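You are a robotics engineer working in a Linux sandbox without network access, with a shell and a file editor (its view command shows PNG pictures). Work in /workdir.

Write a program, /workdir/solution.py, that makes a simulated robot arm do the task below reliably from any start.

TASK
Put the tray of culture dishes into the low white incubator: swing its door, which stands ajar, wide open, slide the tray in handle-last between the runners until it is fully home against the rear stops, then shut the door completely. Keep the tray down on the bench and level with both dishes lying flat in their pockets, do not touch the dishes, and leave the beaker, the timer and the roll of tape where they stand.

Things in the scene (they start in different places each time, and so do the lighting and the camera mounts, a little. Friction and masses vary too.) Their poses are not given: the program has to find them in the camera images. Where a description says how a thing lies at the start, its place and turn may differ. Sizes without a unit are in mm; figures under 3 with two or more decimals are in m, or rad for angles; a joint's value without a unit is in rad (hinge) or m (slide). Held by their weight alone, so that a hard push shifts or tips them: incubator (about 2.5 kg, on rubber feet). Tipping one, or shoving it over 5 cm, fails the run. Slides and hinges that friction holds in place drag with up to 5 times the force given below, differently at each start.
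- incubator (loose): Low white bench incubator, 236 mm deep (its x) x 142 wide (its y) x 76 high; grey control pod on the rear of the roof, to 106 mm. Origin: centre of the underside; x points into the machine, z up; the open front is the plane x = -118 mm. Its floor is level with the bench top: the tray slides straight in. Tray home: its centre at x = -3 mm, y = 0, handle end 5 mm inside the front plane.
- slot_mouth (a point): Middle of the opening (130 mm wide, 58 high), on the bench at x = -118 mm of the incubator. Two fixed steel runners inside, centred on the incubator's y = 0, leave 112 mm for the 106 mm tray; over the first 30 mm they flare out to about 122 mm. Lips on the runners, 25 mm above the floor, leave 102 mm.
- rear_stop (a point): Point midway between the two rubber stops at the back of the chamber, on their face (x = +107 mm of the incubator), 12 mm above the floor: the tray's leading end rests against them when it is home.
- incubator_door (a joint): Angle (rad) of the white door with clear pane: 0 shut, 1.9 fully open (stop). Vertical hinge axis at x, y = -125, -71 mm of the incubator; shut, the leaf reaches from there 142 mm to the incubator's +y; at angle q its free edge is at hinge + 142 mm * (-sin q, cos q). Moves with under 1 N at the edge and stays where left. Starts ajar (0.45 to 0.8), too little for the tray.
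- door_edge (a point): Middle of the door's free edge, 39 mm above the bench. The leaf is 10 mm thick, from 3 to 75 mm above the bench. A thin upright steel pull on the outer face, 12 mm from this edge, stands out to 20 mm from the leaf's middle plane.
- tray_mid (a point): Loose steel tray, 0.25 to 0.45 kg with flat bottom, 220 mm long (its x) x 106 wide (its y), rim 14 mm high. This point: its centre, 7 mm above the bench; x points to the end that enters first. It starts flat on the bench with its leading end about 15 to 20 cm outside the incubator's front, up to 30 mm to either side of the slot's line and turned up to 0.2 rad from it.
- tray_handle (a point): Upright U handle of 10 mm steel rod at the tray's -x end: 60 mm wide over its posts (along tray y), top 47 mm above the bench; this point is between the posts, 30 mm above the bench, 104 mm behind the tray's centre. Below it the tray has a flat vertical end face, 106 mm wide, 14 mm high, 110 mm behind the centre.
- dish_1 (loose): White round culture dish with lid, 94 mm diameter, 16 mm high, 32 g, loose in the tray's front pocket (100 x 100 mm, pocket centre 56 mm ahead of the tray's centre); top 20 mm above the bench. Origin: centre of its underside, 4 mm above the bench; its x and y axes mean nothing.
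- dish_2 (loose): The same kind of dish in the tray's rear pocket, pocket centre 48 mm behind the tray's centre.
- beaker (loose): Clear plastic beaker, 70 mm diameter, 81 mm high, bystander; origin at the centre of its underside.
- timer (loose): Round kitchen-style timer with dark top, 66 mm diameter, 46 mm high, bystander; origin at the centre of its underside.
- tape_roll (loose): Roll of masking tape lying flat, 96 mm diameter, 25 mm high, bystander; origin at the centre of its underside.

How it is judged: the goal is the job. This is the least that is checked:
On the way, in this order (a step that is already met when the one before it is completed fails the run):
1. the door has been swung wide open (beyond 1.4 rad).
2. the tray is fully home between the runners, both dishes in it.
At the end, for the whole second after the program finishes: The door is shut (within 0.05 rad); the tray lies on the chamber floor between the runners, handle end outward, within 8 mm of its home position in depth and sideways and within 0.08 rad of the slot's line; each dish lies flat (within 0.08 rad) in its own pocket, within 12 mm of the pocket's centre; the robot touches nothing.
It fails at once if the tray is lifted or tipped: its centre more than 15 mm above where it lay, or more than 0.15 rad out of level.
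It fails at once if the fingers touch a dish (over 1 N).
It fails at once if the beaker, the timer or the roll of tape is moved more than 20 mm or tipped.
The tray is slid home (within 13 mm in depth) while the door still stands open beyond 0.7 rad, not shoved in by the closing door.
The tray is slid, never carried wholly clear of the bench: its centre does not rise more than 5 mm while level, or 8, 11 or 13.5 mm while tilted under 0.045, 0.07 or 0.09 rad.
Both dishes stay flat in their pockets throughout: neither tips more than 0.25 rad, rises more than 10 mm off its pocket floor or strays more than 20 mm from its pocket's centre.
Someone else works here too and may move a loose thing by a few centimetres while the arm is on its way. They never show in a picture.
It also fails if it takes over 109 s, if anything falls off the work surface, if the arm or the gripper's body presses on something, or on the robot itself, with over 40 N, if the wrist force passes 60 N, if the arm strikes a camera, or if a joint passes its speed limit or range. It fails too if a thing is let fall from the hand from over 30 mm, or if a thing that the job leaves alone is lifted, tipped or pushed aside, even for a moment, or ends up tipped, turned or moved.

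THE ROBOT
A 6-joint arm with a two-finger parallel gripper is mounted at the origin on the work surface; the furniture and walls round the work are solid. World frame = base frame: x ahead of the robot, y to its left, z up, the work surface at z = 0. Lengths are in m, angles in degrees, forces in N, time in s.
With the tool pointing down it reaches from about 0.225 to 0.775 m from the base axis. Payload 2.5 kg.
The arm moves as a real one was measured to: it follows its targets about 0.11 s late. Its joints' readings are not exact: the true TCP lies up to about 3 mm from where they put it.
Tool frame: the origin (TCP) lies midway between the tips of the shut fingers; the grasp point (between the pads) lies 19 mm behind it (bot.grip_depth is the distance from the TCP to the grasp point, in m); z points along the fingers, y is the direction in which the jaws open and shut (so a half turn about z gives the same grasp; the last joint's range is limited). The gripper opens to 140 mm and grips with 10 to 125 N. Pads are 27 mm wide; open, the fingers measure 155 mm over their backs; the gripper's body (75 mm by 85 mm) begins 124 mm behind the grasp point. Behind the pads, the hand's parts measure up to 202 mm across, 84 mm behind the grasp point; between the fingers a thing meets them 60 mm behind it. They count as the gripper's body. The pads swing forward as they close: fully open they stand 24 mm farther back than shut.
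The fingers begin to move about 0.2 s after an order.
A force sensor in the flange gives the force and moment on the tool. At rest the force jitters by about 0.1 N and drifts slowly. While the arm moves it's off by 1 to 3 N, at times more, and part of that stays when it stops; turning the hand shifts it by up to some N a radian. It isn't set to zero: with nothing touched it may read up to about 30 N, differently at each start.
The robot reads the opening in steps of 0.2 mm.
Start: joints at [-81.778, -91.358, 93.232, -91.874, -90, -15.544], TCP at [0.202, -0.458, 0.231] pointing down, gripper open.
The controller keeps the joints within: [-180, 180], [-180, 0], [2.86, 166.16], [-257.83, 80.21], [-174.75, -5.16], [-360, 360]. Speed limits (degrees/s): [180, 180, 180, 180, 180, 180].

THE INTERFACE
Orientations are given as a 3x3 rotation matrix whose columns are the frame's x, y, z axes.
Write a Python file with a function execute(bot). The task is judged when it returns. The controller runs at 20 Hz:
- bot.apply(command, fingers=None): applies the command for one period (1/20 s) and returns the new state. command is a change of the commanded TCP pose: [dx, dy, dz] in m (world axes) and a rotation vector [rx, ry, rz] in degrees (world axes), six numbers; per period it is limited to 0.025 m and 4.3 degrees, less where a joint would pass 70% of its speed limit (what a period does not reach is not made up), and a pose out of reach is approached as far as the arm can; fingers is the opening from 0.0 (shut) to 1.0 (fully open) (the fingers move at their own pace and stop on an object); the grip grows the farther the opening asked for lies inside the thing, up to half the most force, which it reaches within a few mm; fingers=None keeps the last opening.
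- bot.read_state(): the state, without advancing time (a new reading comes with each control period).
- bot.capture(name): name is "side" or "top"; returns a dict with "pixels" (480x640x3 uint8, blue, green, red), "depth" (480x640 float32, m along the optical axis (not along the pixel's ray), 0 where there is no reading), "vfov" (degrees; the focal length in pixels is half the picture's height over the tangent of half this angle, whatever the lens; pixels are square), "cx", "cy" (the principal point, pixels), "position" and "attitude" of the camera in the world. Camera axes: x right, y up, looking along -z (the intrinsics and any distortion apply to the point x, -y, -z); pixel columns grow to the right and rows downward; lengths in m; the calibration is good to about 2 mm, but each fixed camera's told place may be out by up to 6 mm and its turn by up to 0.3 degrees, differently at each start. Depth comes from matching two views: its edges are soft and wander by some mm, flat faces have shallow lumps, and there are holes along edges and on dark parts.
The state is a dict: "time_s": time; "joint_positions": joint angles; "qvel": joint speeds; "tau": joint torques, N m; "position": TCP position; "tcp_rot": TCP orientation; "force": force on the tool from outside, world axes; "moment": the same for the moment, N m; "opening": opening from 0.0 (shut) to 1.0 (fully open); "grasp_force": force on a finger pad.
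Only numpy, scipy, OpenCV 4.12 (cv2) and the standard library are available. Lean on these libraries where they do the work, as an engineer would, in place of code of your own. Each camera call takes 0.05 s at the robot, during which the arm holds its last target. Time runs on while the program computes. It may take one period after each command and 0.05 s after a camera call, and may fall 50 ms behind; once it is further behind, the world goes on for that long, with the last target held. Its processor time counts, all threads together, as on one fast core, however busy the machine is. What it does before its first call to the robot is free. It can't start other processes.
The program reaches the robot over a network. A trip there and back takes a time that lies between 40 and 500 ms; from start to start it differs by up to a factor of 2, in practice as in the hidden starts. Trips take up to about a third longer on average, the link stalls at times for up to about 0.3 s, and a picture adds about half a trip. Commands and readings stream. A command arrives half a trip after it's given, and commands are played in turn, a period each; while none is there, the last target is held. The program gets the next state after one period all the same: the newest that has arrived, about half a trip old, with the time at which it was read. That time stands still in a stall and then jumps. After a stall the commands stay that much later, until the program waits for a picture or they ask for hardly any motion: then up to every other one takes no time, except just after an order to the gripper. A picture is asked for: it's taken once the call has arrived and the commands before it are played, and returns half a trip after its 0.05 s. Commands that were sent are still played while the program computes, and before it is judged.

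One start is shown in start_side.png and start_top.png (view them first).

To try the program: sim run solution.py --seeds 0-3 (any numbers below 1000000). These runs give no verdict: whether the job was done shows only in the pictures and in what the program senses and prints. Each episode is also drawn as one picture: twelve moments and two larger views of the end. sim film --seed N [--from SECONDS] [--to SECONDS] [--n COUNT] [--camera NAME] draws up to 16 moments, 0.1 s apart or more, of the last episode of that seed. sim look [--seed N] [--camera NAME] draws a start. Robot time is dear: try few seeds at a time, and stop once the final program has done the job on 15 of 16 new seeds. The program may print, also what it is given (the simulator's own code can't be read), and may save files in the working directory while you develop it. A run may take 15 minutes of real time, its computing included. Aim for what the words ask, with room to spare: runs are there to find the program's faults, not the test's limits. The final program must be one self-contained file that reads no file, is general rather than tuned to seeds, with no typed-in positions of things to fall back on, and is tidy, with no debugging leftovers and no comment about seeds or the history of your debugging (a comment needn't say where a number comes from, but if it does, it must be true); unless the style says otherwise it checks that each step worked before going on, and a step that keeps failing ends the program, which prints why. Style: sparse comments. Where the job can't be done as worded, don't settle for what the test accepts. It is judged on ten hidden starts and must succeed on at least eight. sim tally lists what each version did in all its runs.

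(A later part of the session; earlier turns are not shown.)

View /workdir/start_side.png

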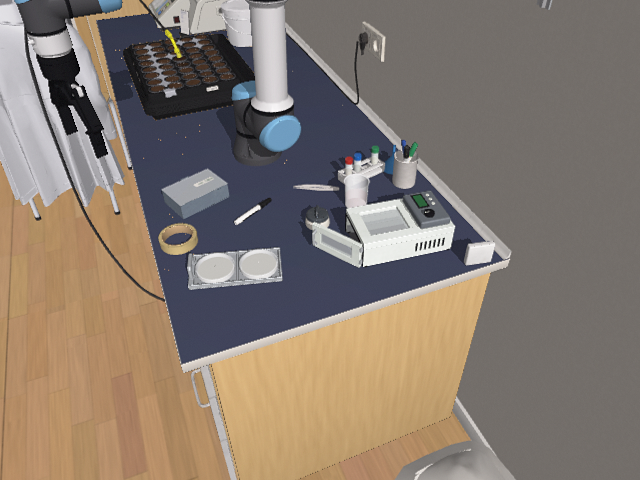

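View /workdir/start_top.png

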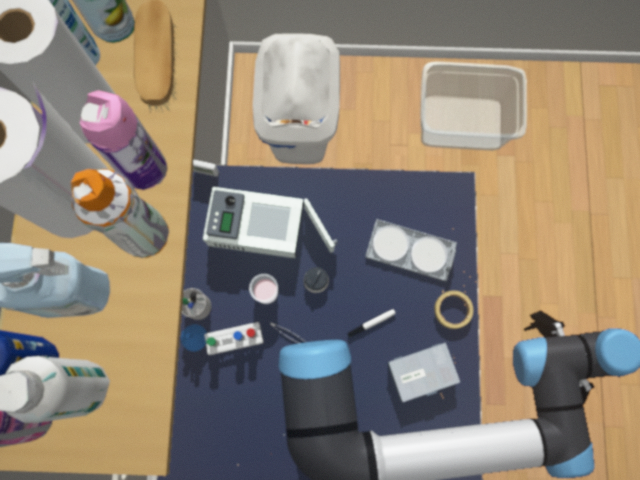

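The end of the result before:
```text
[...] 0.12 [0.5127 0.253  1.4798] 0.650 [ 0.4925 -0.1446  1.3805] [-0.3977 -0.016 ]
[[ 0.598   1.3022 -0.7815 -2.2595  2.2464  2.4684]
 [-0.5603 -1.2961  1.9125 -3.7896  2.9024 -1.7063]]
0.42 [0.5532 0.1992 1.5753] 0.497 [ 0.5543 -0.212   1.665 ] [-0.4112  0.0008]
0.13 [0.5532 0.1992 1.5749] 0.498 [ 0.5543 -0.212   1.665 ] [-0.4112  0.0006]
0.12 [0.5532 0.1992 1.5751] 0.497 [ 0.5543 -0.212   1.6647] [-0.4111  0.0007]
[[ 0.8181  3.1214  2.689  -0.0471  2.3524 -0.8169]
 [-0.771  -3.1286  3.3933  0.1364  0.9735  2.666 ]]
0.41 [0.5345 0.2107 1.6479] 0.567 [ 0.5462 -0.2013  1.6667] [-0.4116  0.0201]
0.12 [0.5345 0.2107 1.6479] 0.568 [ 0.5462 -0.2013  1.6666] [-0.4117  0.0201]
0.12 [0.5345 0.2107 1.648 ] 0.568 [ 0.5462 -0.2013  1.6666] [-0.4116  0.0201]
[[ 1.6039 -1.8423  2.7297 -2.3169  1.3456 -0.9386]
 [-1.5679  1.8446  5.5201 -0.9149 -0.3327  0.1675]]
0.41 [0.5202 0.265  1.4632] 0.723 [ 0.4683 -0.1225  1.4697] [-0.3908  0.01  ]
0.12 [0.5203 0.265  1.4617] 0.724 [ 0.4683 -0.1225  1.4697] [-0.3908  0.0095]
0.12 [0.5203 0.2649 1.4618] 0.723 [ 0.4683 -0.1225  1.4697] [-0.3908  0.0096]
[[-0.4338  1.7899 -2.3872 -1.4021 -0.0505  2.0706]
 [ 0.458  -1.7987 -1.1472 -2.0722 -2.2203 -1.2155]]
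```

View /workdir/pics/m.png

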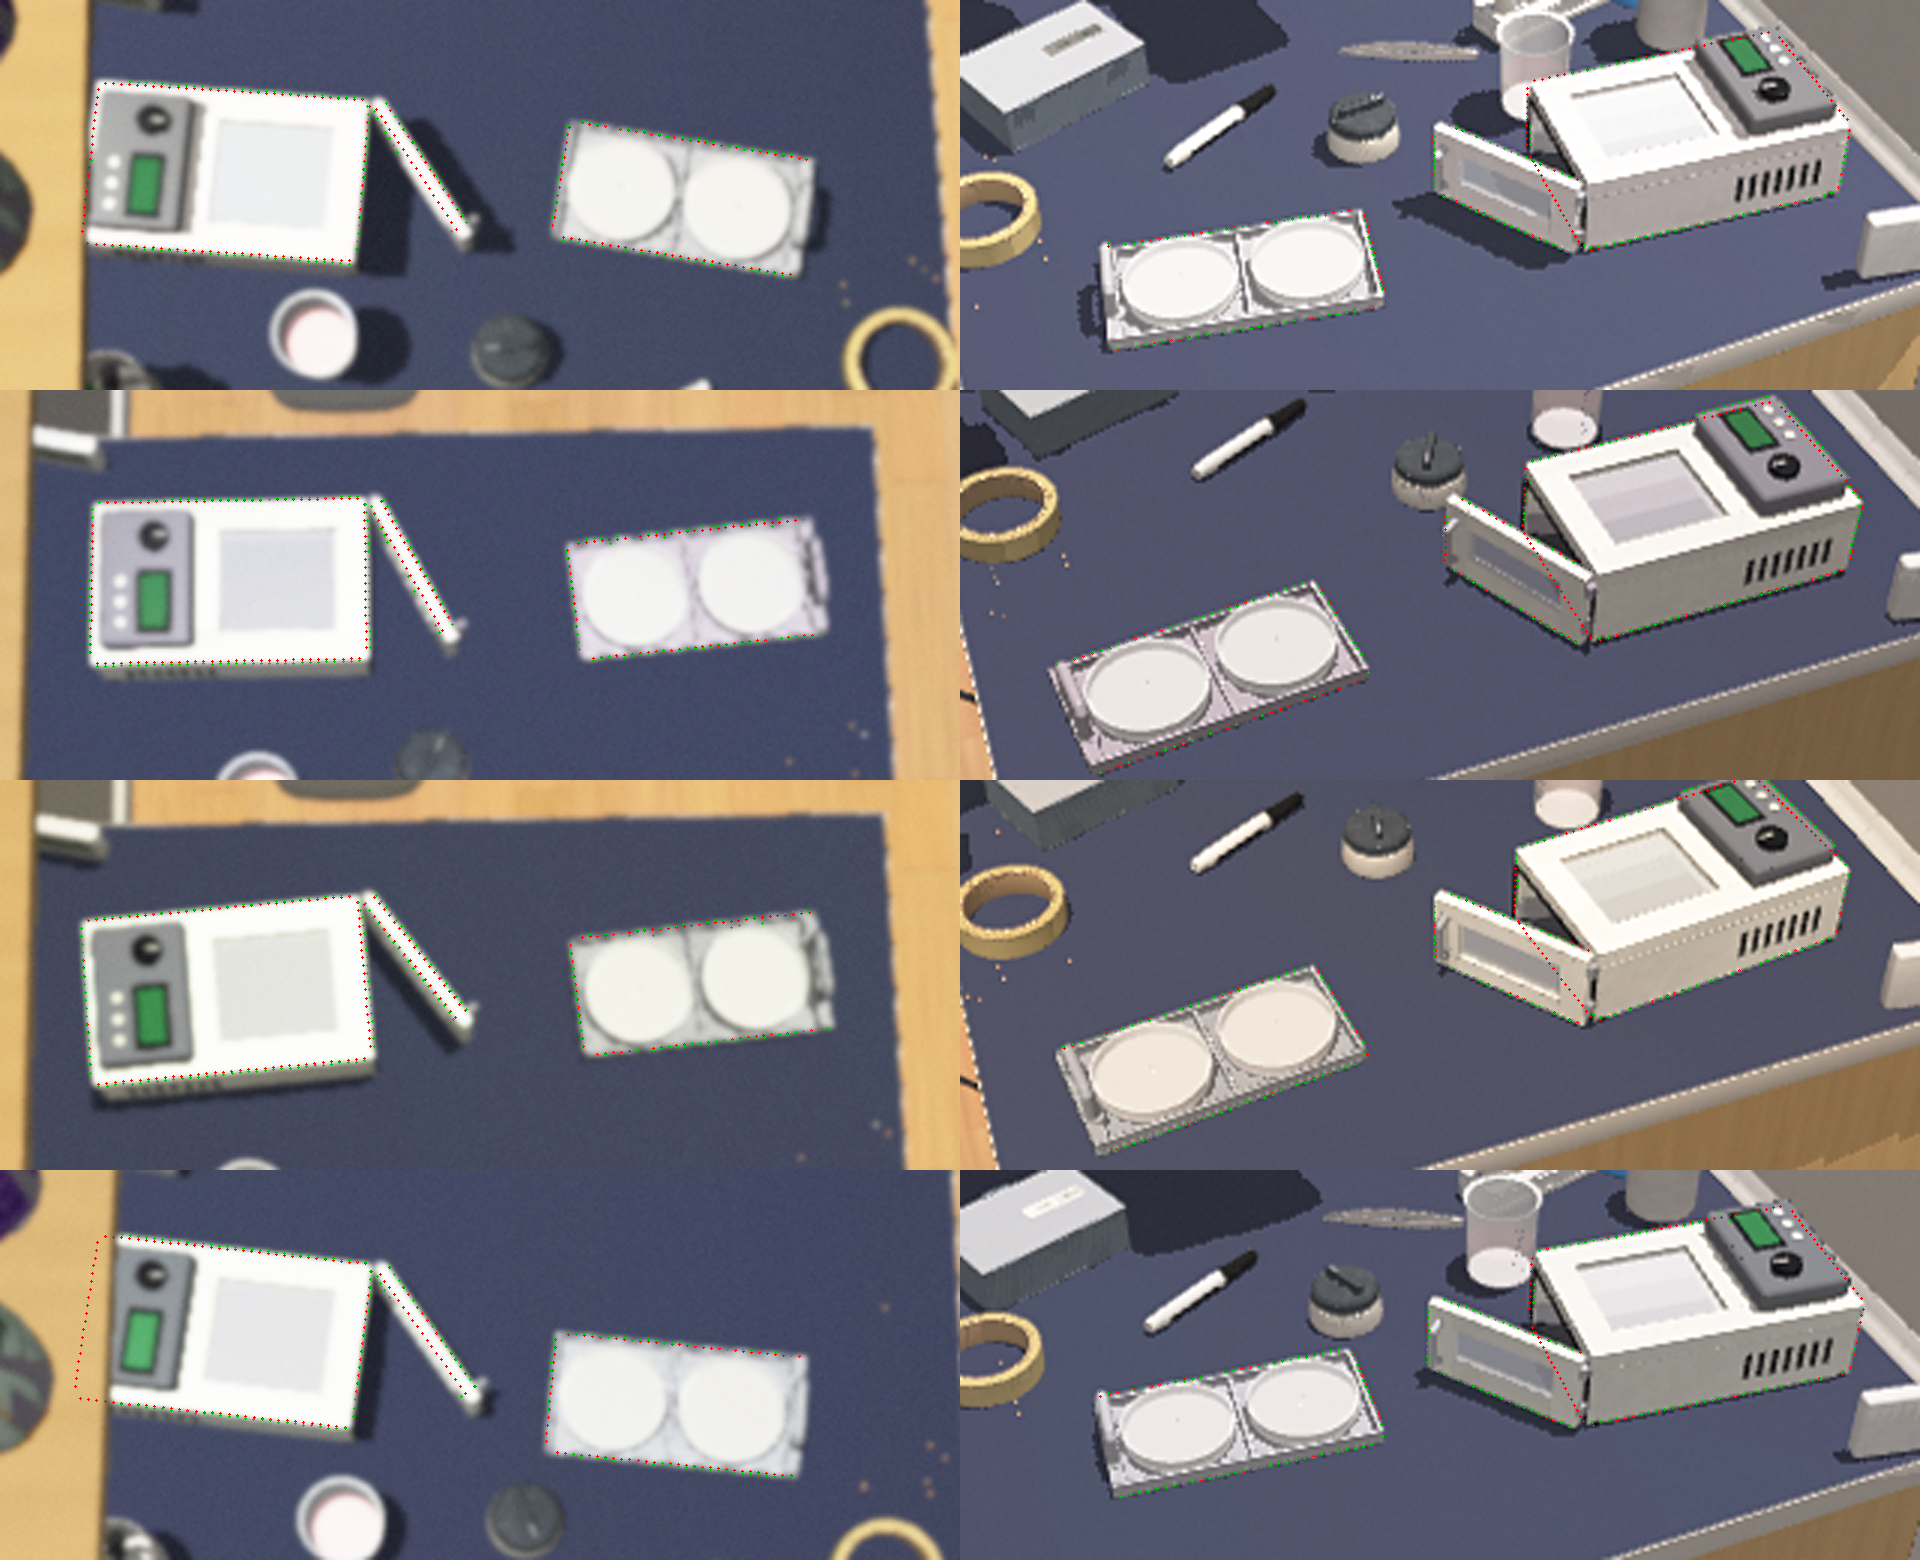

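```bash
cd /workdir; cat >> solution.py <<'E'


# ---------------------------------------------------------------- arm

PERIOD = 0.05
STROKE = 0.140
TURN_RATE = 1.1
TIME_LIMIT = 104


class Blocked(Failure):
    pass


class Arm:
    """Drives the hand through poses (x, y, z, heading, lean).

    The jaws open along the heading; with a lean the fingertips point partly along it.
    """

    def __init__(self, bot, heading):
        self.bot = bot
        self.state = bot.read_state()
        jaws = self.state["tcp_rot"][:, 1]
        offset = wrap(np.arctan2(jaws[1], jaws[0]) - heading)
        self.side = 1 if abs(offset) < np.pi / 2 else -1
        self.pose = np.r_[self.state["position"], heading + wrap(2 * offset) / 2, 0.0]
        self.rotation = Rotation.from_matrix(self.state["tcp_rot"])

    def step(self, pose, fingers=None):
        if self.state["time_s"] > TIME_LIMIT:
            raise Failure("out of time")
        rotation = Rotation.from_euler("ZXZ", [pose[3] - np.pi / 2, np.pi + pose[4], np.pi * (self.side > 0)])
        change = (rotation * self.rotation.inv()).as_rotvec(degrees=True)
        self.state = self.bot.apply(np.r_[pose[:3] - self.pose[:3], change], fingers)
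        self.pose, self.rotation = np.array(pose), rotation

    def settle(self):
        """Hold until the readings have caught up with the commands."""
        for _ in range(40):
            self.step(self.pose)
            if (np.linalg.norm(self.state["position"] - self.pose[:3]) < 0.001
                    and np.abs(self.state["qvel"]).max() < 0.6):
                return

    def mean_force(self):
        readings = []
        for _ in range(3):
            self.step(self.pose)
            readings.append(self.state["force"])
        return np.mean(readings, axis=0)

    def move(self, *path, speed=0.25, limit=None, settle=True):
        """Follow the waypoints smoothly; back off and raise Blocked if the force changes by `limit`."""
        path = np.array([self.pose, *path])
        path[:, 3] = np.unwrap(path[:, 3])
        legs = np.diff(path, axis=0)
        times = np.maximum(np.linalg.norm(legs[:, :3], axis=1) / speed,
                           np.linalg.norm(legs[:, 3:], axis=1) / TURN_RATE)
        times = np.r_[0, np.cumsum(times + 1e-6)]
        rates = np.convolve(np.ones(int(times[-1] / PERIOD) + 1), np.hanning(10)[1:-1])
        rest, trail = self.state["force"], [self.pose]
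        for t in np.cumsum(rates) / rates.sum() * times[-1]:
            self.step(np.array([np.interp(t, times, column) for column in path.T]))
            trail.append(self.pose)
            if limit and np.linalg.norm(self.state["force"] - rest) > limit:
                self.back_off(trail)
        if settle:
            self.settle()
            if limit and np.linalg.norm(self.state["force"] - rest) > limit:
                self.back_off(trail)

    def back_off(self, trail):
        where = self.state["position"]
        gaps = np.linalg.norm(np.array(trail)[:, :3] - where, axis=1)
        before = np.flatnonzero(gaps[:gaps.argmin()] > 0.005)
        for pose in trail[before[-1] if len(before) else 0:][::-1]:
            self.step(pose)
        self.settle()
        raise Blocked(f"the hand met something at {np.round(where, 3)}")

    def creep(self, direction, distance, force):
        """Inch along a horizontal direction until it pushes back; returns where, or None."""
        direction = np.r_[direction, 0.0]
        rest, start = self.mean_force(), self.pose
        travels = np.arange(0, distance, 0.003 * PERIOD)
        for travel in np.r_[travels, np.full(12, distance)]:
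            self.step(start + np.r_[travel * direction, 0, 0])
            if (rest - self.state["force"]) @ direction > force:
                touch = self.state["position"]
                self.step(np.r_[touch - 0.001 * direction, start[3:]])
                return touch[:2]
        return None

    def fingers(self, width, wait=False):
        """Order an opening; with `wait`, return the width at which the fingers come to rest."""
        self.step(self.pose, width / STROKE)
        if not wait:
            return None
        first = self.state["opening"] * STROKE
        widths = []
        for _ in range(70):
            self.step(self.pose)
            widths.append(self.state["opening"] * STROKE)
            arrived = abs(widths[-1] - width) < 0.002
            stalled = abs(widths[-1] - first) > 0.003 and np.ptp(widths[-4:]) < 0.0003
            if arrived or (stalled and self.state["grasp_force"] > 5):
                break
        return widths[-1]

    def rise(self, height):
        if self.pose[2] < height:
            self.move(np.r_[self.pose[:2], height, self.pose[3:]], speed=0.15, settle=False)


# ---------------------------------------------------------------- job

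CLEAR_Z = 0.115
DOOR_Z = 0.055
GRASP_Z = 0.032
PUSH_Z = 0.007
PUSH_LEAN = 0.40
TIP = 0.0075
TOUCH = TIP + LEAF[1]
WIDE = 1.72
TRIES = 3


class Job:
    def __init__(self, bot):
        self.vision = Vision(bot)
        self.arm = Arm(bot, self.vision.look().box[2])
        self.bias = np.zeros(2)

    @property
    def scene(self):
        return self.vision.scene

    def hand(self, frame, xy, z, lean=0.0):
        """Hand pose at a point of a frame that the cameras found, heading along its x."""
        return np.r_[to_world(frame, xy) + self.bias, z, frame[2], lean]

    def by_door(self, angle, offset, radius, z=DOOR_Z):
        return self.hand(door_pose(self.scene.box, angle), (offset, radius), z)

    def hover(self, target, tray=True):
        """Go to target() and look again from there, until the things hold still."""
        for _ in range(TRIES + 1):
            pose = target()
            self.arm.move(pose, settle=False)
            self.vision.look(tray)
            if np.linalg.norm(target()[:2] - pose[:2]) < 0.006:
                self.arm.move(target())
                return
        raise Failure("things keep moving")

    def attempt(self, name, step):
        for _ in range(TRIES):
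            try:
                return step()
            except Blocked as error:
                print(f"{name}: {error}")
                self.withdraw()
        raise Failure(f"could not {name}")

    def withdraw(self):
        if self.arm.state["grasp_force"] > 5 and self.arm.state["opening"] * STROKE > 0.005:
            self.arm.fingers(0.035, wait=True)
        if self.arm.pose[4] and self.arm.pose[2] < CLEAR_Z:
            self.arm.move(self.arm.pose - np.r_[turn(self.arm.pose[3]) @ (0.04, 0), -0.01, 0, 0],
                          speed=0.12, settle=False)
        self.arm.rise(CLEAR_Z)

    def sweep_overlap(self):
        """How far the tray reaches into the circle that the door needs."""
        hinge = to_local(self.scene.tray, to_world(self.scene.box, HINGE))
        nearest = np.clip(hinge, TRAY[0:4:2], TRAY[1:4:2])
        return LEAF[3] + 0.006 - np.linalg.norm(hinge - nearest)

    def open_door(self):
        radius, gap = 0.118, 0.030
        self.arm.fingers(0)
        self.hover(lambda: self.by_door(self.scene.door, gap, radius, 0.10))
        if self.sweep_overlap() > 0:
            self.arm.rise(CLEAR_Z)
            self.grasp()
            self.drag(self.scene.tray - [*turn(self.scene.box[2]) @ (self.sweep_overlap() + 0.02, 0), 0])
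            self.withdraw()
            self.arm.fingers(0)
            self.hover(lambda: self.by_door(self.scene.door, gap, radius, 0.10))
        start, goal = self.scene.door, WIDE
        self.arm.move(self.by_door(start, gap, radius), speed=0.06, limit=10)
        for _ in range(TRIES):
            self.arm.move(*[self.by_door(a, TOUCH, radius) for a in np.linspace(start, goal, 20)],
                          speed=0.07, limit=14, settle=False)
            self.arm.move(self.by_door(goal, gap, radius), speed=0.1, settle=False)
            angle = self.vision.look().door
            if angle > WIDE - 0.1:
                return self.arm.rise(CLEAR_Z)
            if angle < goal - 0.25:
                break
            start, goal = goal, goal + WIDE - angle
        raise Blocked(f"the door only stands at {angle:.2f} rad")

    def grasp(self):
        """Pinch the handle's top bar from front and back, which squares the tray to the hand."""
        self.arm.fingers(0.05)
        self.hover(lambda: self.hand(self.scene.tray, (HANDLE, 0), 0.09))
        self.arm.move(self.hand(self.scene.tray, (HANDLE, 0), GRASP_Z), speed=0.06, limit=8)
        width = self.arm.fingers(0.0, wait=True)
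        if not 0.006 < width < 0.014:
            self.arm.fingers(0.05, wait=True)
            raise Blocked(f"the fingers shut to {width * 1000:.0f} mm instead of on the handle")
        self.look_at_held_tray()

    def look_at_held_tray(self):
        """The bar lies midway between the pads, which shows the cameras' error along the tray."""
        tray = self.vision.look().tray
        along = to_local(tray, self.arm.pose[:2] - self.bias)[0] - HANDLE
        if abs(along) > 0.02 or abs(wrap(tray[2] - self.arm.pose[3])) > 0.15:
            raise Blocked("the tray is not in the hand")
        self.bias += turn(tray[2]) @ (along, 0)

    def drag(self, goal, speed=0.06):
        grip = to_local(self.scene.tray, self.arm.pose[:2] - self.bias)
        pose = self.hand(goal, grip, self.arm.pose[2])
        pose[3] += self.arm.pose[3] - self.scene.tray[2]
        self.arm.move(pose, speed=speed, limit=16)
        self.vision.scene = self.scene._replace(tray=goal)

    def on_slot_line(self, depth, skew=0.0):
        """Tray pose with its leading end on the slot's line, `depth` inside the front."""
        box = self.scene.box
        yaw = box[2] + skew
        return np.r_[to_world(box, (FRONT + depth, 0)) - turn(yaw) @ (TRAY[1], 0), yaw]

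    def nose(self):
        """Depth, sideways offset and skew of the tray's leading end in the slot."""
        box, _, tray = self.scene
        x, y = to_local(box, to_world(tray, (TRAY[1], 0)))
        return x - FRONT, y, wrap(tray[2] - box[2])

    def feed_tray(self):
        self.grasp()
        depth, offset, skew = self.nose()
        if depth < -0.12:
            self.drag(self.on_slot_line(depth, skew - offset / (TRAY[1] - HANDLE)), speed=0.04)
            self.drag(self.on_slot_line(-0.09))
        for _ in range(TRIES + 1):
            self.drag(self.on_slot_line(-0.02))
            self.look_at_held_tray()
            _, offset, skew = self.nose()
            if abs(offset) < 0.0015 and abs(skew) < 0.012:
                break
        else:
            raise Blocked("the tray will not line up with the slot")
        try:
            self.drag(self.on_slot_line(0.145), speed=0.05)
        except Blocked:
            self.drag(self.on_slot_line(-0.03))
            raise
        self.arm.fingers(0.035, wait=True)
        self.arm.move(self.arm.pose + [0, 0, 0.04, 0, 0], speed=0.12, settle=False)

    def behind_tray(self, end, z):
        """Leaning fingertip against a tray end that lies at x = `end` of the incubator."""
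        return self.hand(self.scene.box, (end - TIP * np.cos(PUSH_LEAN), 0), z, PUSH_LEAN)

    def push_home(self):
        """The hand cannot follow the handle under the roof, so a fingertip pushes the end face."""
        end = to_local(self.scene.box, to_world(self.scene.tray, (TRAY[0], 0)))[0]
        home = HOME + TRAY[0]
        self.arm.fingers(0)
        self.hover(lambda: self.behind_tray(end - 0.035, 0.072), tray=False)
        self.arm.move(self.behind_tray(end - 0.025, 0.02), speed=0.08, limit=8, settle=False)
        self.arm.move(self.behind_tray(end - 0.02, PUSH_Z), speed=0.02, limit=8)
        self.arm.move(self.behind_tray(home - 0.005, PUSH_Z), speed=0.035, limit=14)
        touch = self.arm.creep(turn(self.scene.box[2])[:, 0], 0.012, 5)
        if touch is None:
            raise Blocked("the tray did not meet the rear stops")
        print("home miss", to_local(self.scene.box, touch - self.behind_tray(home, 0)[:2] + self.scene.box[:2]))
        self.withdraw()

    def shut_door(self):
        radius, gap, nearly = 0.092, -0.032, 0.06
        self.hover(lambda: self.by_door(self.scene.door, gap, radius, CLEAR_Z), tray=False)
        start = self.scene.door
        self.arm.move(self.by_door(start, gap, radius), speed=0.06, limit=10)
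        self.arm.move(*[self.by_door(a, -TOUCH, radius) for a in np.linspace(start, nearly, 25)],
                      speed=0.06, limit=14)
        touch = self.arm.creep(turn(self.scene.box[2])[:, 0], 0.014, 4)
        print("door touch", touch is not None and to_local(self.scene.box, touch - self.by_door(0, -TOUCH, radius)[:2] + self.scene.box[:2]))
        self.arm.move(self.by_door(0, gap, radius), speed=0.06, settle=False)
        self.arm.move(self.by_door(0, gap - 0.06, radius, 0.16), settle=False)
        angle = self.vision.look(tray=False).door
        print("door", angle)
        if abs(angle) > 0.035:
            raise Blocked(f"the door still stands at {angle:.2f} rad")

    def run(self):
        self.attempt("open the door", self.open_door)
        self.attempt("feed the tray in", self.feed_tray)
        self.attempt("push the tray home", self.push_home)
        self.attempt("shut the door", self.shut_door)
        self.arm.settle()


def execute(bot):
    try:
        Job(bot).run()
        print("done: the tray is home and the door is shut")
    except Failure as error:
        print(f"stopped: {error}")
E
cat > rec_tail.py <<'E'


_execute = execute
class _Rec:
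    def __init__(s, bot): s.b=bot; s.log=[]; s.shots=[]; s.grip_depth=bot.grip_depth; s.cmd=bot.read_state()['position'].copy(); s.ev=[]
    def read_state(s): return s.b.read_state()
    def apply(s,c,f=None):
        st=s.b.apply(c,f); s.cmd=s.cmd+c[:3]; s.log.append((st,s.cmd,f)); return st
    def capture(s,n):
        c=s.b.capture(n); s.shots.append(c); return c
def execute(bot):
    import pickle,time
    np.set_printoptions(precision=4,suppress=True,linewidth=160)
    r=_Rec(bot); m=Vision.measure
    def measure(self,shots,tray):
        before=self.scene
        try: sc=m(self,shots,tray)
        except Failure as e:
            print('look failed',e); r.ev.append((len(r.shots),before,None,tray,self.fixes)); raise
        r.ev.append((len(r.shots),before,sc,tray,self.fixes))
        print('t=%.1f'%bot.read_state()['time_s'],sc.box,'%.3f'%sc.door,sc.tray,'rel',to_local(sc.box,sc.tray[:2]),'%.3f'%(sc.tray[2]-sc.box[2]))
        return sc
    Vision.measure=measure
    for name in ('open_door','feed_tray','push_home','shut_door'):
        def wrapf(f,name=name):
            def g(self):
                print('--',name,'t=%.1f'%bot.read_state()['time_s'],'bias',self.bias); return f(self)
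            return g
        setattr(Job,name,wrapf(getattr(Job,name)))
    try: _execute(r)
    finally:
        fn='data/r_%d.pkl'%(time.time()*1000); print(fn)
        ev=[(a,b and tuple(b),c and tuple(c),d,e) for a,b,c,d,e in r.ev]
        pickle.dump(dict(log=r.log,shots=r.shots,ev=ev),open(fn,'wb'))
E
python3 - <<'E'
import numpy as np
from scipy.spatial.transform import Rotation
for side in(1,-1):
    print(Rotation.from_euler("ZXZ",[np.pi/2-np.pi/2,np.pi+0.4,np.pi*(side>0)]).as_matrix().round(2))
E
cat solution.py rec_tail.py > dev.py; sim run dev.py --seeds 0
```

```text
[[-1.   -0.   -0.  ]
 [-0.    0.92  0.39]
 [-0.    0.39 -0.92]]
[[ 1.    0.    0.  ]
 [ 0.   -0.92  0.39]
 [ 0.   -0.39 -0.92]]
seed 0: ran (32.62 s, 0.91 s of it while the program computed)
  peaks (forces smoothed over 0.04 s; joint_speed as a share of its limit): {'wrist_N': 5.88, 'joint_speed': 0.24}
  printed:
    t=1.0 [0.5202 0.265  1.4632] 0.723 [ 0.4683 -0.1225  1.4697] rel [-0.3908  0.01  ] 0.006
    -- open_door t=1.0 bias [0. 0.]
    t=4.6 [0.5202 0.2656 1.4622] 0.727 [ 0.4684 -0.1234  1.4676] rel [-0.3924  0.0093] 0.005
    t=10.3 [0.52   0.2652 1.46  ] 1.738 [ 0.4686 -0.124   1.4647] rel [-0.3925  0.0081] 0.005
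    -- feed_tray t=11.1 bias [0. 0.]
    t=13.9 [0.52   0.2652 1.4596] 1.738 [ 0.4683 -0.1225  1.4702] rel [-0.3911  0.0084] 0.011
    feed the tray in: the fingers shut to 6 mm instead of on the handle
    -- feed_tray t=18.5 bias [0. 0.]
    t=19.8 [0.5201 0.2652 1.4592] 1.740 [ 0.4691 -0.1217  1.463 ] rel [-0.3902  0.0075] 0.004
    feed the tray in: the fingers shut to 6 mm instead of on the handle
    -- feed_tray t=24.5 bias [0. 0.]
    t=26.0 [0.5201 0.2652 1.4584] 1.741 [ 0.47   -0.1208  1.4565] rel [-0.3892  0.0065] -0.002
    feed the tray in: the fingers shut to 6 mm instead of on the handle
    stopped: could not feed the tray in
    data/r_1799224766763.pkl
seed 0 drawn, picture: /workdir/pics/film_5_0.png
1 run
```

View /workdir/pics/film_5_0.png

```bash
cd /workdir; cat > plog.py <<'E'
import sys,pickle,glob,numpy as np
np.set_printoptions(precision=1,suppress=True,linewidth=200,floatmode='fixed')
fn=sys.argv[1] if 'pkl' in sys.argv[1] else sorted(glob.glob('data/r_*'))[int(sys.argv[1])]
d=pickle.load(open(fn,'rb')); a,b=map(float,sys.argv[2:4]); k=int(sys.argv[4]) if len(sys.argv)>4 else 2
f0=d['log'][0][0]['force']
for s,c,f in d['log'][::k]:
    if a<=s['time_s']<=b: print('%.2f'%s['time_s'],s['position']*1000,'cmd-',(c-s['position'])*1000,'F',s['force']-f0,'M',s['moment']*10,'op %.1f g %.1f'%(s['opening']*140,s['grasp_force']),f)
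E
python3 plog.py -1 4 19 2
```

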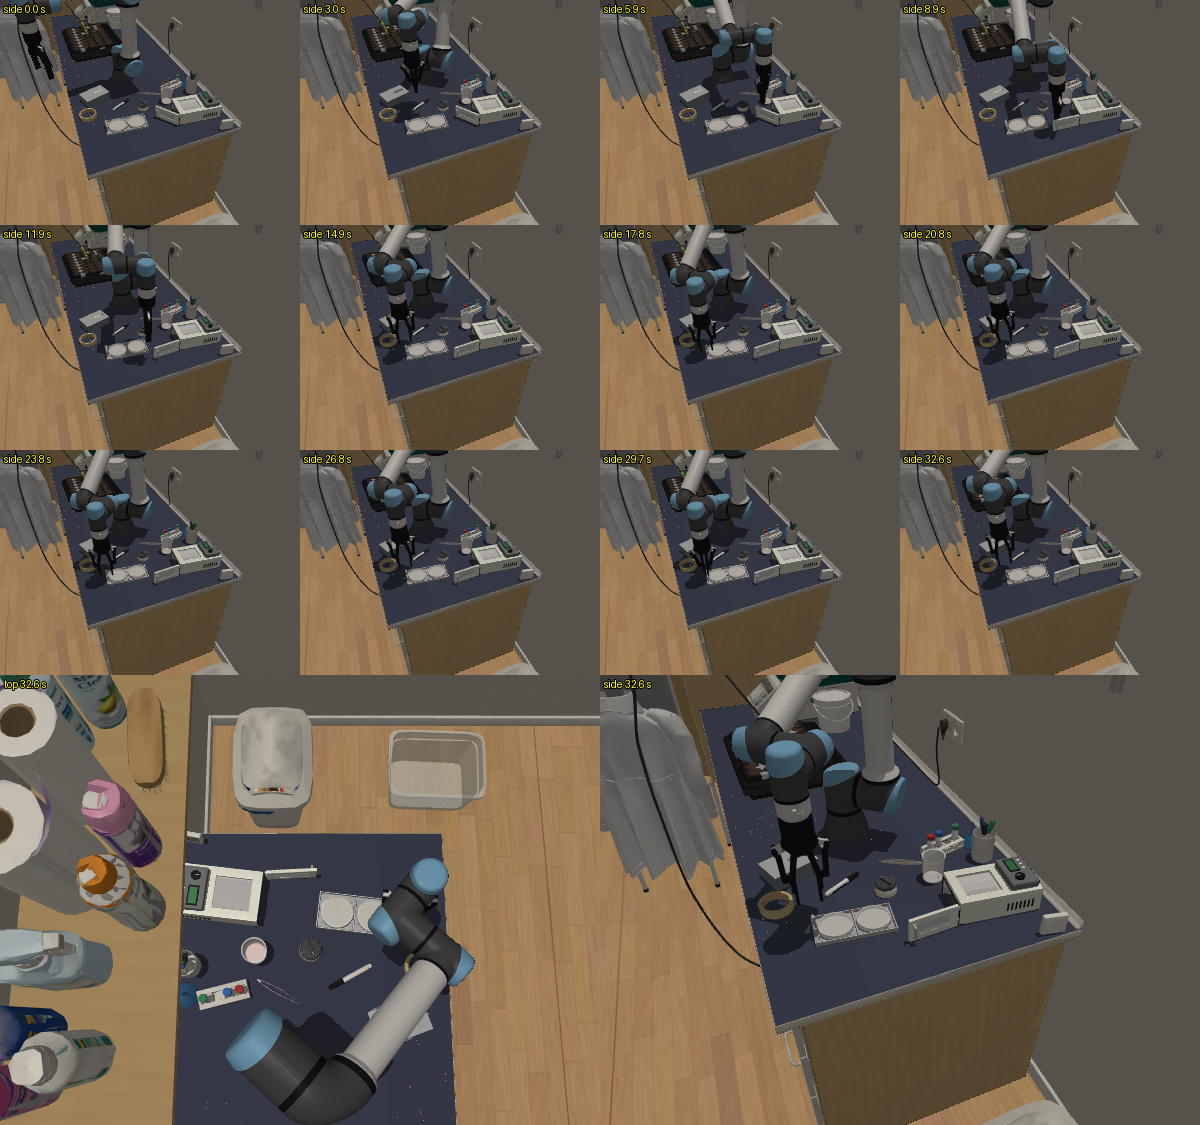

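```text
4.70 [463.7  89.5 100.0] cmd- [-0.0  0.0  0.0] F [-12.1  -9.7  -0.9] M [-1.8  1.8  0.7] op 0.0 g 0.0 None
4.78 [463.7  89.5 100.0] cmd- [ 0.0  0.0 -0.0] F [-12.1  -9.9  -1.2] M [-1.7  1.8  0.7] op 0.0 g 0.0 None
4.89 [463.7  89.5 100.0] cmd- [ 0.0  0.1 -0.0] F [-11.9 -10.0  -1.2] M [-1.8  1.7  0.6] op 0.0 g 0.0 None
4.97 [463.7  89.5 100.0] cmd- [ 0.0  0.2 -0.0] F [-12.0 -10.1  -1.3] M [-1.8  1.8  0.7] op 0.0 g 0.0 None
5.10 [463.7  89.6 100.0] cmd- [0.0 0.1 0.0] F [-12.1 -10.2  -1.0] M [-1.8  1.8  0.7] op 0.0 g 0.0 None
5.18 [463.7  89.6 100.0] cmd- [0.0 0.1 0.0] F [-12.1 -10.1  -0.9] M [-1.8  1.9  0.7] op 0.0 g 0.0 None
5.29 [463.7  89.7 100.0] cmd- [ 0.0  0.0 -0.1] F [-12.4 -10.3  -0.4] M [-1.8  1.8  0.7] op 0.0 g 0.0 None
5.39 [463.7  89.7 100.0] cmd- [-0.0  0.0 -1.2] F [-12.3 -10.3  -0.7] M [-1.9  1.9  0.8] op 0.0 g 0.0 None
5.48 [463.7  89.7 100.0] cmd- [-0.0  0.0 -4.6] F [-12.2 -10.2  -0.7] M [-1.8  1.9  0.7] op 0.0 g 0.0 None
5.58 [463.7  89.7  99.8] cmd- [-0.0 -0.0 -9.7] F [-12.3 -10.3  -0.6] M [-1.8  2.0  0.7] op 0.0 g 0.0 None
5.69 [463.8  89.7  98.5] cmd- [ -0.1   0.0 -14.0] F [-12.4 -10.6  -0.2] M [-2.0  1.9  0.7] op 0.0 g 0.0 None
5.80 [463.7  89.7  94.8] cmd- [ -0.0   0.0 -15.9] F [-12.4  -9.6  -0.5] M [-1.7  2.0  0.7] op 0.0 g 0.0 None
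5.88 [463.7  89.7  90.8] cmd- [ -0.1   0.0 -17.5] F [-11.7 -10.3   0.1] M [-1.8  1.7  0.6] op 0.0 g 0.0 None
6.00 [463.7  89.7  84.4] cmd- [ -0.0   0.0 -16.7] F [-11.5  -9.2  -0.3] M [-1.5  2.0  0.7] op 0.0 g 0.0 None
6.08 [463.7  89.7  80.0] cmd- [ -0.0   0.0 -17.9] F [-12.2  -9.0  -1.2] M [-1.5  1.9  0.6] op 0.0 g 0.0 None
6.20 [463.7  89.7  73.5] cmd- [ -0.0  -0.0 -15.9] F [-11.6 -10.1  -0.1] M [-1.8  1.7  0.6] op 0.0 g 0.0 None
6.30 [463.7  89.7  67.9] cmd- [ -0.0   0.0 -12.5] F [-12.6  -9.8  -0.3] M [-1.4  1.8  0.6] op 0.0 g 0.0 None
6.39 [463.7  89.7  62.9] cmd- [ 0.0  0.0 -7.9] F [-11.9 -10.4  -0.3] M [-1.8  1.7  0.7] op 0.0 g 0.0 None
6.48 [463.6  89.7  58.7] cmd- [ 0.0  0.0 -3.8] F [-12.5  -9.9  -0.3] M [-1.6  1.8  0.7] op 0.0 g 0.0 None
6.60 [463.6  89.7  55.8] cmd- [ 0.1 -0.0 -0.8] F [-12.3 -10.1  -0.4] M [-1.6  1.9  0.6] op 0.0 g 0.0 None
6.70 [463.6  89.7  55.1] cmd- [ 0.0  0.0 -0.1] F [-12.2  -9.4  -0.3] M [-1.5  1.9  0.7] op 0.0 g 0.0 None
6.79 [463.7  89.7  55.0] cmd- [ 0.3 -0.4 -0.0] F [-12.3  -9.4  -0.4] M [-1.5  1.9  0.7] op 0.0 g 0.0 None
6.89 [463.7  89.7  55.0] cmd- [ 1.9 -2.6 -0.0] F [-12.3  -9.7   0.0] M [-1.5  2.0  0.7] op 0.0 g 0.0 None
7.00 [463.7  89.6  55.0] cmd- [ 5.0 -7.1 -0.0] F [-12.5  -8.9  -0.4] M [-1.4  2.0  0.7] op 0.0 g 0.0 None
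7.09 [464.1  89.1  55.0] cmd- [  8.7 -12.2  -0.0] F [-13.0  -8.8  -0.5] M [-1.1  2.3  0.7] op 0.0 g 0.0 None
7.18 [465.4  87.3  55.0] cmd- [ 11.0 -16.2  -0.0] F [-12.7  -8.8  -0.2] M [-1.1  2.1  0.6] op 0.0 g 0.0 None
7.30 [468.8  82.6  55.0] cmd- [ 11.5 -17.3  -0.0] F [-12.2 -10.3  -0.9] M [-1.7  2.0  0.6] op 0.0 g 0.0 None
7.39 [472.2  77.6  55.0] cmd- [ 12.2 -17.9  -0.0] F [-12.2  -9.6   0.0] M [-1.6  1.7  0.7] op 0.0 g 0.0 None
7.49 [475.8  72.0  55.0] cmd- [ 13.1 -17.6   0.0] F [-14.2  -8.1   1.6] M [2.5 7.8 0.7] op -0.0 g 1.1 None
7.60 [480.0  65.9  54.9] cmd- [ 13.7 -16.4   0.1] F [-13.2  -8.9  -0.4] M [3.7 6.1 0.9] op -0.0 g 1.1 None
7.70 [484.1  60.4  54.9] cmd- [ 14.6 -15.7   0.1] F [-13.2  -8.9  -1.0] M [4.9 4.9 0.9] op -0.0 g 1.1 None
7.78 [487.8  56.0  54.9] cmd- [ 16.2 -15.7   0.1] F [-12.5  -8.5  -1.3] M [6.0 3.9 1.1] op -0.0 g 1.1 None
7.90 [493.4  50.1  54.9] cmd- [ 16.3 -14.0   0.1] F [-12.3  -8.8  -0.7] M [7.2 2.8 1.1] op -0.0 g 1.1 None
7.99 [498.0  45.8  54.9] cmd- [ 17.5 -13.4   0.1] F [-12.9 -10.6  -1.0] M [7.2 3.2 1.1] op -0.0 g 1.1 None
8.09 [503.3  41.3  54.9] cmd- [ 18.2 -12.4   0.1] F [-12.3  -9.9  -0.2] M [7.1 3.6 1.1] op -0.0 g 1.1 None
8.18 [508.3  37.5  54.9] cmd- [ 19.4 -11.7   0.1] F [-12.2 -11.2  -0.4] M [6.7 3.9 1.1] op -0.0 g 1.1 None
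8.30 [515.1  33.1  54.9] cmd- [19.0 -9.9  0.1] F [-11.7 -12.0  -0.5] M [6.4 4.4 1.2] op -0.0 g 1.1 None
8.38 [520.0  30.1  54.9] cmd- [20.6 -9.3  0.1] F [-12.7 -12.1  -0.0] M [6.2 4.8 1.2] op -0.0 g 1.1 None
8.50 [527.2  26.5  54.9] cmd- [20.1 -7.6  0.1] F [-11.3 -12.4  -0.6] M [5.7 5.0 1.2] op -0.0 g 1.1 None
8.57 [532.0  24.4  54.9] cmd- [22.1 -7.1  0.1] F [-11.7 -14.0  -1.2] M [5.3 5.4 1.3] op -0.0 g 1.1 None
8.69 [539.5  21.6  54.9] cmd- [21.3 -5.4  0.1] F [-11.6 -14.3  -0.4] M [4.9 5.7 1.3] op -0.0 g 1.1 None
8.79 [546.2  19.6  54.9] cmd- [20.1 -4.0  0.1] F [-10.7 -14.6  -0.5] M [4.6 6.0 1.3] op -0.0 g 1.1 None
8.90 [553.4  17.8  54.8] cmd- [15.6 -2.5  0.1] F [-10.9 -15.9  -0.9] M [4.0 6.2 1.4] op -0.0 g 1.1 None
9.00 [560.0  16.7  54.8] cmd- [ 9.5 -1.4  0.1] F [-10.6 -16.3   0.1] M [3.4 6.3 1.4] op -0.0 g 1.0 None
9.08 [564.6  16.1  54.8] cmd- [ 4.3 -0.8  0.2] F [-10.7 -16.5   0.0] M [3.1 6.0 1.4] op -0.0 g 1.0 None
9.19 [568.0  15.7  54.9] cmd- [-2.6 -0.6  0.1] F [ -9.4 -17.2   0.6] M [2.4 5.6 1.3] op -0.0 g 1.0 None
9.30 [569.0  15.6  54.8] cmd- [-9.9 -0.7  0.1] F [ -9.5 -16.6   0.8] M [2.7 5.8 1.3] op -0.0 g 1.0 None
9.38 [568.7  15.3  54.9] cmd- [-14.8  -0.7   0.1] F [ -6.8 -18.0  -0.5] M [-3.5 -1.3  0.9] op -0.0 g 0.0 None
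9.45 [567.1  15.2  54.9] cmd- [-15.0  -0.6   0.1] F [ -7.1 -18.3  -0.5] M [-3.5 -1.4  0.9] op -0.0 g 0.0 None
10.38 [552.0  14.6  55.0] cmd- [0.0 0.0 0.2] F [ -7.3 -18.9   0.1] M [-3.6 -0.8  1.0] op -0.0 g 0.0 None
10.48 [552.0  14.6  55.0] cmd- [-0.0  0.0  2.8] F [ -6.9 -18.8   0.1] M [-3.7 -0.9  1.0] op -0.0 g 0.0 None
10.57 [552.0  14.6  55.0] cmd- [ 0.0  0.0 10.9] F [ -7.3 -18.9   0.1] M [-3.7 -0.8  1.0] op -0.0 g 0.0 None
10.68 [551.9  14.6  55.5] cmd- [ 0.1 -0.0 22.8] F [ -7.0 -18.8  -0.2] M [-3.7 -0.8  0.9] op -0.0 g 0.0 None
10.78 [551.8  14.6  59.3] cmd- [ 0.2 -0.0 32.3] F [ -7.9 -18.7  -1.0] M [-3.5 -0.6  1.0] op -0.0 g 0.0 None
10.88 [551.9  14.6  67.9] cmd- [ 0.2 -0.0 36.1] F [ -7.4 -18.2  -0.7] M [-3.4 -0.7  0.9] op -0.0 g 0.0 None
10.98 [552.0  14.6  80.0] cmd- [ 0.0 -0.0 32.1] F [ -6.9 -18.7  -1.2] M [-3.5 -0.9  0.9] op -0.0 g 0.0 None
11.08 [552.1  14.5  93.1] cmd- [-0.1  0.0 21.8] F [ -7.6 -19.0  -1.7] M [-3.6 -0.7  1.0] op -0.0 g 0.0 None
11.18 [552.2  14.5 103.8] cmd- [-0.2  0.0 11.2] F [ -8.2 -18.4  -0.5] M [-3.6 -0.7  0.9] op -0.0 g 0.0 0.35714285714285715
11.28 [552.2  14.5 111.4] cmd- [-0.7 -1.0  3.4] F [ -8.6 -18.5  -0.3] M [-3.6 -0.5  0.9] op -0.0 g 0.0 None
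11.38 [552.2  14.5 114.4] cmd- [-2.9 -7.0 -0.1] F [ -7.9 -18.7  -0.8] M [-3.5 -0.5  0.9] op -0.0 g 0.0 None
11.48 [552.0  14.4 114.9] cmd- [ -7.5 -19.0  -1.9] F [ -7.6 -17.9  -1.4] M [-3.2 -0.8  0.9] op -0.0 g 0.0 None
11.58 [551.3  12.6 114.8] cmd- [-12.5 -32.1  -3.3] F [ -7.1 -17.2  -0.9] M [-2.3 -1.2  1.0] op 12.0 g 0.0 None
11.67 [549.3   7.6 114.2] cmd- [-16.4 -42.2  -4.3] F [ -7.5 -17.7  -0.4] M [-2.2 -1.1  0.9] op 32.7 g 0.0 None
11.78 [544.2  -5.7 112.9] cmd- [-17.2 -44.0  -4.6] F [ -7.2 -17.5  -0.5] M [-2.8 -0.7  0.8] op 50.0 g 0.0 None
11.88 [538.6 -19.9 111.4] cmd- [-17.6 -44.9  -4.6] F [ -9.3 -17.6  -0.6] M [-3.4  0.1  0.8] op 50.0 g 0.0 None
11.97 [534.1 -31.7 110.2] cmd- [-18.9 -48.3  -5.0] F [ -9.9 -16.0  -1.2] M [-3.0  0.3  0.9] op 50.0 g 0.0 None
12.08 [527.3 -49.1 108.4] cmd- [-18.1 -46.0  -4.8] F [-10.4 -14.6  -0.1] M [-2.9  0.8  0.7] op 50.0 g 0.0 None
12.18 [521.4 -64.1 106.9] cmd- [-18.1 -46.1  -4.8] F [-10.7 -13.7  -0.5] M [-2.7  1.0  0.7] op 50.0 g 0.0 None
12.28 [516.0 -78.0 105.4] cmd- [-18.6 -47.3  -4.9] F [-12.0 -12.1  -0.5] M [-2.3  1.4  0.8] op 50.0 g 0.0 None
12.38 [509.6 -94.4 103.7] cmd- [-18.1 -46.1  -4.8] F [-12.6 -11.8  -1.0] M [-2.5  1.6  0.8] op 50.0 g 0.0 None
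12.46 [ 505.2 -105.7  102.6] cmd- [-19.6 -49.8  -5.2] F [-12.8 -10.8  -0.1] M [-2.1  1.7  0.7] op 50.0 g 0.0 None
12.57 [ 498.3 -123.4  100.8] cmd- [-18.6 -47.3  -4.9] F [-11.9  -8.8  -0.3] M [-1.5  1.8  0.6] op 50.0 g 0.0 None
12.67 [ 492.9 -137.2   99.3] cmd- [-19.1 -48.6  -5.0] F [-12.9  -9.3  -1.1] M [-1.5  1.9  0.6] op 50.0 g 0.0 None
12.78 [ 486.0 -154.9   97.5] cmd- [-18.1 -46.1  -4.8] F [-12.3  -7.5  -0.1] M [-0.9  1.9  0.5] op 50.0 g 0.0 None
12.88 [ 480.1 -170.0   95.9] cmd- [-17.7 -45.0  -4.7] F [-12.2  -5.8  -0.2] M [-0.4  2.2  0.6] op 50.0 g 0.0 None
12.98 [ 474.2 -185.1   94.4] cmd- [-15.4 -39.1  -4.1] F [-11.4  -5.8  -0.3] M [-0.3  2.2  0.6] op 50.0 g 0.0 None
13.07 [ 469.3 -197.6   93.1] cmd- [-11.7 -29.5  -3.1] F [-10.3  -4.0  -0.1] M [0.1 2.2 0.6] op 50.0 g 0.0 None
13.96 [ 457.6 -227.4   90.0] cmd- [ 0.0  0.0 -0.0] F [-10.7  -2.4  -0.1] M [0.9 2.4 0.8] op 50.0 g 0.0 None
14.04 [ 457.6 -227.4   90.0] cmd- [0.1 0.4 0.0] F [-10.4  -2.2  -0.4] M [0.8 2.4 0.7] op 50.0 g 0.0 None
14.15 [ 457.6 -227.4   90.0] cmd- [ 0.2  1.0 -0.0] F [-10.5  -2.2  -0.4] M [0.8 2.3 0.7] op 50.0 g 0.0 None
14.26 [ 457.6 -227.2   90.0] cmd- [ 0.2  1.2 -0.0] F [-10.5  -2.6  -0.5] M [0.8 2.4 0.8] op 50.0 g 0.0 None
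14.35 [ 457.7 -226.9   90.0] cmd- [ 0.2  0.9 -0.0] F [-10.2  -2.8  -0.4] M [0.7 2.3 0.7] op 50.0 g 0.0 None
14.45 [ 457.8 -226.4   90.0] cmd- [ 0.1  0.4 -0.0] F [-10.3  -3.2  -0.4] M [0.8 2.2 0.7] op 50.0 g 0.0 None
14.56 [ 457.8 -226.1   90.0] cmd- [ 0.0  0.1 -0.4] F [-10.2  -3.5  -0.2] M [0.6 2.3 0.7] op 50.0 g 0.0 None
14.66 [ 457.9 -226.0   90.0] cmd- [-0.0  0.0 -2.7] F [-10.4  -3.3  -0.6] M [0.6 2.3 0.7] op 50.0 g 0.0 None
14.76 [ 457.9 -226.0   89.9] cmd- [-0.0  0.0 -7.3] F [-10.0  -3.4  -0.7] M [0.5 2.3 0.6] op 50.0 g 0.0 None
14.85 [ 457.9 -226.0   89.3] cmd- [ -0.0   0.0 -12.3] F [-10.0  -3.6  -0.2] M [0.6 2.2 0.6] op 50.0 g 0.0 None
14.95 [ 457.9 -226.1   86.8] cmd- [ -0.1   0.1 -15.7] F [-10.0  -3.1  -0.3] M [0.7 2.2 0.7] op 50.0 g 0.0 None
15.06 [ 457.9 -226.0   81.8] cmd- [ -0.1   0.0 -16.5] F [-10.2  -3.0   0.1] M [0.5 2.2 0.7] op 50.0 g 0.0 None
15.15 [ 457.9 -226.0   76.7] cmd- [ -0.0   0.0 -17.2] F [-10.9  -3.2  -0.5] M [0.5 2.3 0.7] op 50.0 g 0.0 None
15.26 [ 457.9 -226.0   70.5] cmd- [ -0.0   0.0 -16.7] F [-10.0  -3.4  -0.4] M [0.6 2.2 0.6] op 50.0 g 0.0 None
15.36 [ 457.9 -226.0   64.7] cmd- [ -0.0   0.0 -16.7] F [-9.7 -3.6 -0.8] M [0.6 2.1 0.7] op 50.0 g 0.0 None
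15.46 [ 457.9 -226.0   58.9] cmd- [ -0.0   0.0 -16.7] F [-9.8 -2.7  0.1] M [0.7 2.4 0.7] op 50.0 g 0.0 None
15.55 [ 457.9 -226.0   53.5] cmd- [ -0.0   0.0 -16.8] F [-10.0  -4.1  -0.9] M [0.5 2.3 0.6] op 50.0 g 0.0 None
15.66 [ 457.9 -226.0   47.3] cmd- [ -0.0   0.0 -14.0] F [-8.5 -3.1 -1.2] M [0.6 1.9 0.5] op 50.0 g 0.0 None
15.76 [ 457.9 -226.0   41.8] cmd- [-0.0  0.0 -9.8] F [-8.9 -2.7 -0.5] M [0.8 2.1 0.6] op 50.0 g 0.0 None
15.85 [ 457.8 -226.0   37.2] cmd- [ 0.0 -0.0 -5.2] F [-10.5  -3.1  -0.2] M [0.6 2.5 0.7] op 50.0 g 0.0 None
15.93 [ 457.8 -226.0   34.2] cmd- [ 0.0 -0.0 -2.2] F [-9.6 -2.1 -0.8] M [0.9 2.1 0.6] op 50.0 g 0.0 None
16.04 [ 457.8 -225.9   32.4] cmd- [ 0.1 -0.0 -0.4] F [-9.7 -3.3 -0.4] M [0.7 2.1 0.6] op 50.0 g 0.0 None
16.15 [ 457.8 -226.0   32.0] cmd- [ 0.0 -0.0 -0.0] F [-9.9 -2.9 -0.4] M [0.8 2.2 0.7] op 50.0 g 0.0 None
16.26 [ 457.9 -226.0   32.0] cmd- [ 0.0 -0.0 -0.0] F [-9.8 -2.6 -0.3] M [0.7 2.3 0.8] op 50.0 g 0.0 None
16.34 [ 457.8 -226.0   32.0] cmd- [0.0 0.0 0.0] F [-9.8 -2.9 -0.4] M [0.8 2.2 0.7] op 50.0 g 0.0 None
16.40 [ 457.9 -226.0   32.0] cmd- [-0.0  0.0 -0.0] F [-10.1  -2.9  -0.4] M [0.7 2.3 0.6] op 50.0 g 0.0 None
16.53 [ 457.8 -226.0   32.0] cmd- [ 0.0 -0.0  0.0] F [-10.2  -2.8  -0.0] M [0.8 2.2 0.7] op 50.0 g 0.0 None
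16.66 [ 457.9 -226.0   32.0] cmd- [0.0 0.0 0.0] F [-9.9 -2.8 -0.2] M [0.7 2.2 0.7] op 27.7 g 0.0 None
16.73 [ 457.8 -226.1   32.0] cmd- [ 0.0  0.1 -0.0] F [-13.5 -11.2   4.8] M [-5.4  9.5  1.6] op 9.1 g 8.8 None
16.86 [ 458.0 -226.2   32.3] cmd- [-0.2  0.2 -0.3] F [-10.0  -2.9   3.1] M [1.1 2.9 1.3] op 5.8 g 62.7 None
16.96 [ 458.0 -226.2   32.3] cmd- [-0.2  0.2 -0.3] F [-10.0  -2.8   3.0] M [0.9 3.0 1.3] op 5.8 g 62.7 None
17.05 [ 458.0 -226.2   32.3] cmd- [-0.2  0.2 -0.3] F [-9.9 -3.0  3.0] M [1.0 2.9 1.3] op 5.8 g 62.7 None
17.16 [ 458.0 -226.2   32.3] cmd- [-0.2  0.2 -0.3] F [-10.1  -2.9   3.1] M [0.9 3.0 1.3] op 5.8 g 62.7 None
17.26 [ 458.0 -226.2   32.3] cmd- [-0.2  0.2 -0.3] F [-9.9 -2.7  3.2] M [1.0 2.9 1.3] op 5.8 g 62.7 None
17.35 [ 458.0 -226.2   32.3] cmd- [-0.2  0.2 -0.3] F [-9.9 -2.8  2.9] M [1.0 2.9 1.4] op 5.8 g 62.7 None
17.45 [ 457.9 -226.0   32.0] cmd- [-0.0  0.0 -0.0] F [-10.0  -3.2  -0.4] M [0.5 2.2 0.6] op 21.9 g 0.0 None
17.56 [ 457.9 -226.0   32.0] cmd- [-0.0  0.0 -0.0] F [-10.1  -3.6  -0.6] M [0.5 2.2 0.7] op 48.3 g 0.0 None
17.66 [ 457.9 -226.0   32.0] cmd- [-0.0 -0.0  1.0] F [-10.0  -3.3  -0.7] M [0.5 2.3 0.6] op 50.0 g 0.0 None
17.76 [ 457.9 -226.0   32.0] cmd- [-0.0 -0.0  6.4] F [-10.0  -3.4  -0.5] M [0.6 2.2 0.7] op 50.0 g 0.0 None
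17.85 [ 457.9 -226.0   32.0] cmd- [ 0.0  0.0 17.4] F [-10.1  -3.2  -1.2] M [0.5 2.3 0.7] op 50.0 g 0.0 None
17.95 [ 457.8 -225.9   32.8] cmd- [ 0.1 -0.1 30.3] F [-9.7 -3.0 -0.7] M [0.5 2.1 0.7] op 50.0 g 0.0 None
18.05 [ 457.7 -225.9   37.1] cmd- [ 0.2 -0.1 39.9] F [-9.5 -2.9 -0.9] M [0.8 2.0 0.6] op 50.0 g 0.0 None
18.16 [ 457.7 -225.9   47.3] cmd- [ 0.1 -0.1 43.4] F [-10.0  -3.1  -1.8] M [0.7 2.2 0.6] op 50.0 g 0.0 None
18.26 [ 457.9 -226.0   60.2] cmd- [-0.0  0.0 43.4] F [-10.0  -3.5  -0.7] M [0.5 2.3 0.7] op 50.0 g 0.0 None
18.36 [ 457.9 -226.0   73.9] cmd- [-0.1  0.1 38.1] F [-10.1  -3.3   0.2] M [0.5 2.3 0.7] op 50.0 g 0.0 None
18.44 [ 457.9 -226.1   85.4] cmd- [-0.1  0.1 29.4] F [-10.0  -2.9  -0.2] M [0.6 2.1 0.6] op 50.0 g 0.0 None
18.56 [ 458.0 -226.1  100.6] cmd- [-0.1  0.1 14.4] F [-10.9  -3.2   0.2] M [0.6 2.3 0.7] op 50.0 g 0.0 0.35714285714285715
18.66 [ 458.0 -226.2  109.8] cmd- [-0.2  0.2  4.0] F [-9.7 -2.8 -0.8] M [0.7 2.3 0.7] op 50.0 g 0.0 None
18.75 [ 458.0 -226.1  113.7] cmd- [-0.2  0.1 -6.3] F [-10.2  -3.3  -0.6] M [0.6 2.3 0.8] op 50.0 g 0.0 None
18.86 [ 457.9 -226.0  114.8] cmd- [ -0.1   0.1 -17.3] F [-9.8 -2.9 -0.6] M [0.6 2.2 0.6] op 50.0 g 0.0 None
18.96 [ 458.0 -226.1  113.7] cmd- [ -0.1   0.1 -22.6] F [-9.4 -3.5 -0.1] M [0.4 2.1 0.5] op 50.0 g 0.0 None
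```

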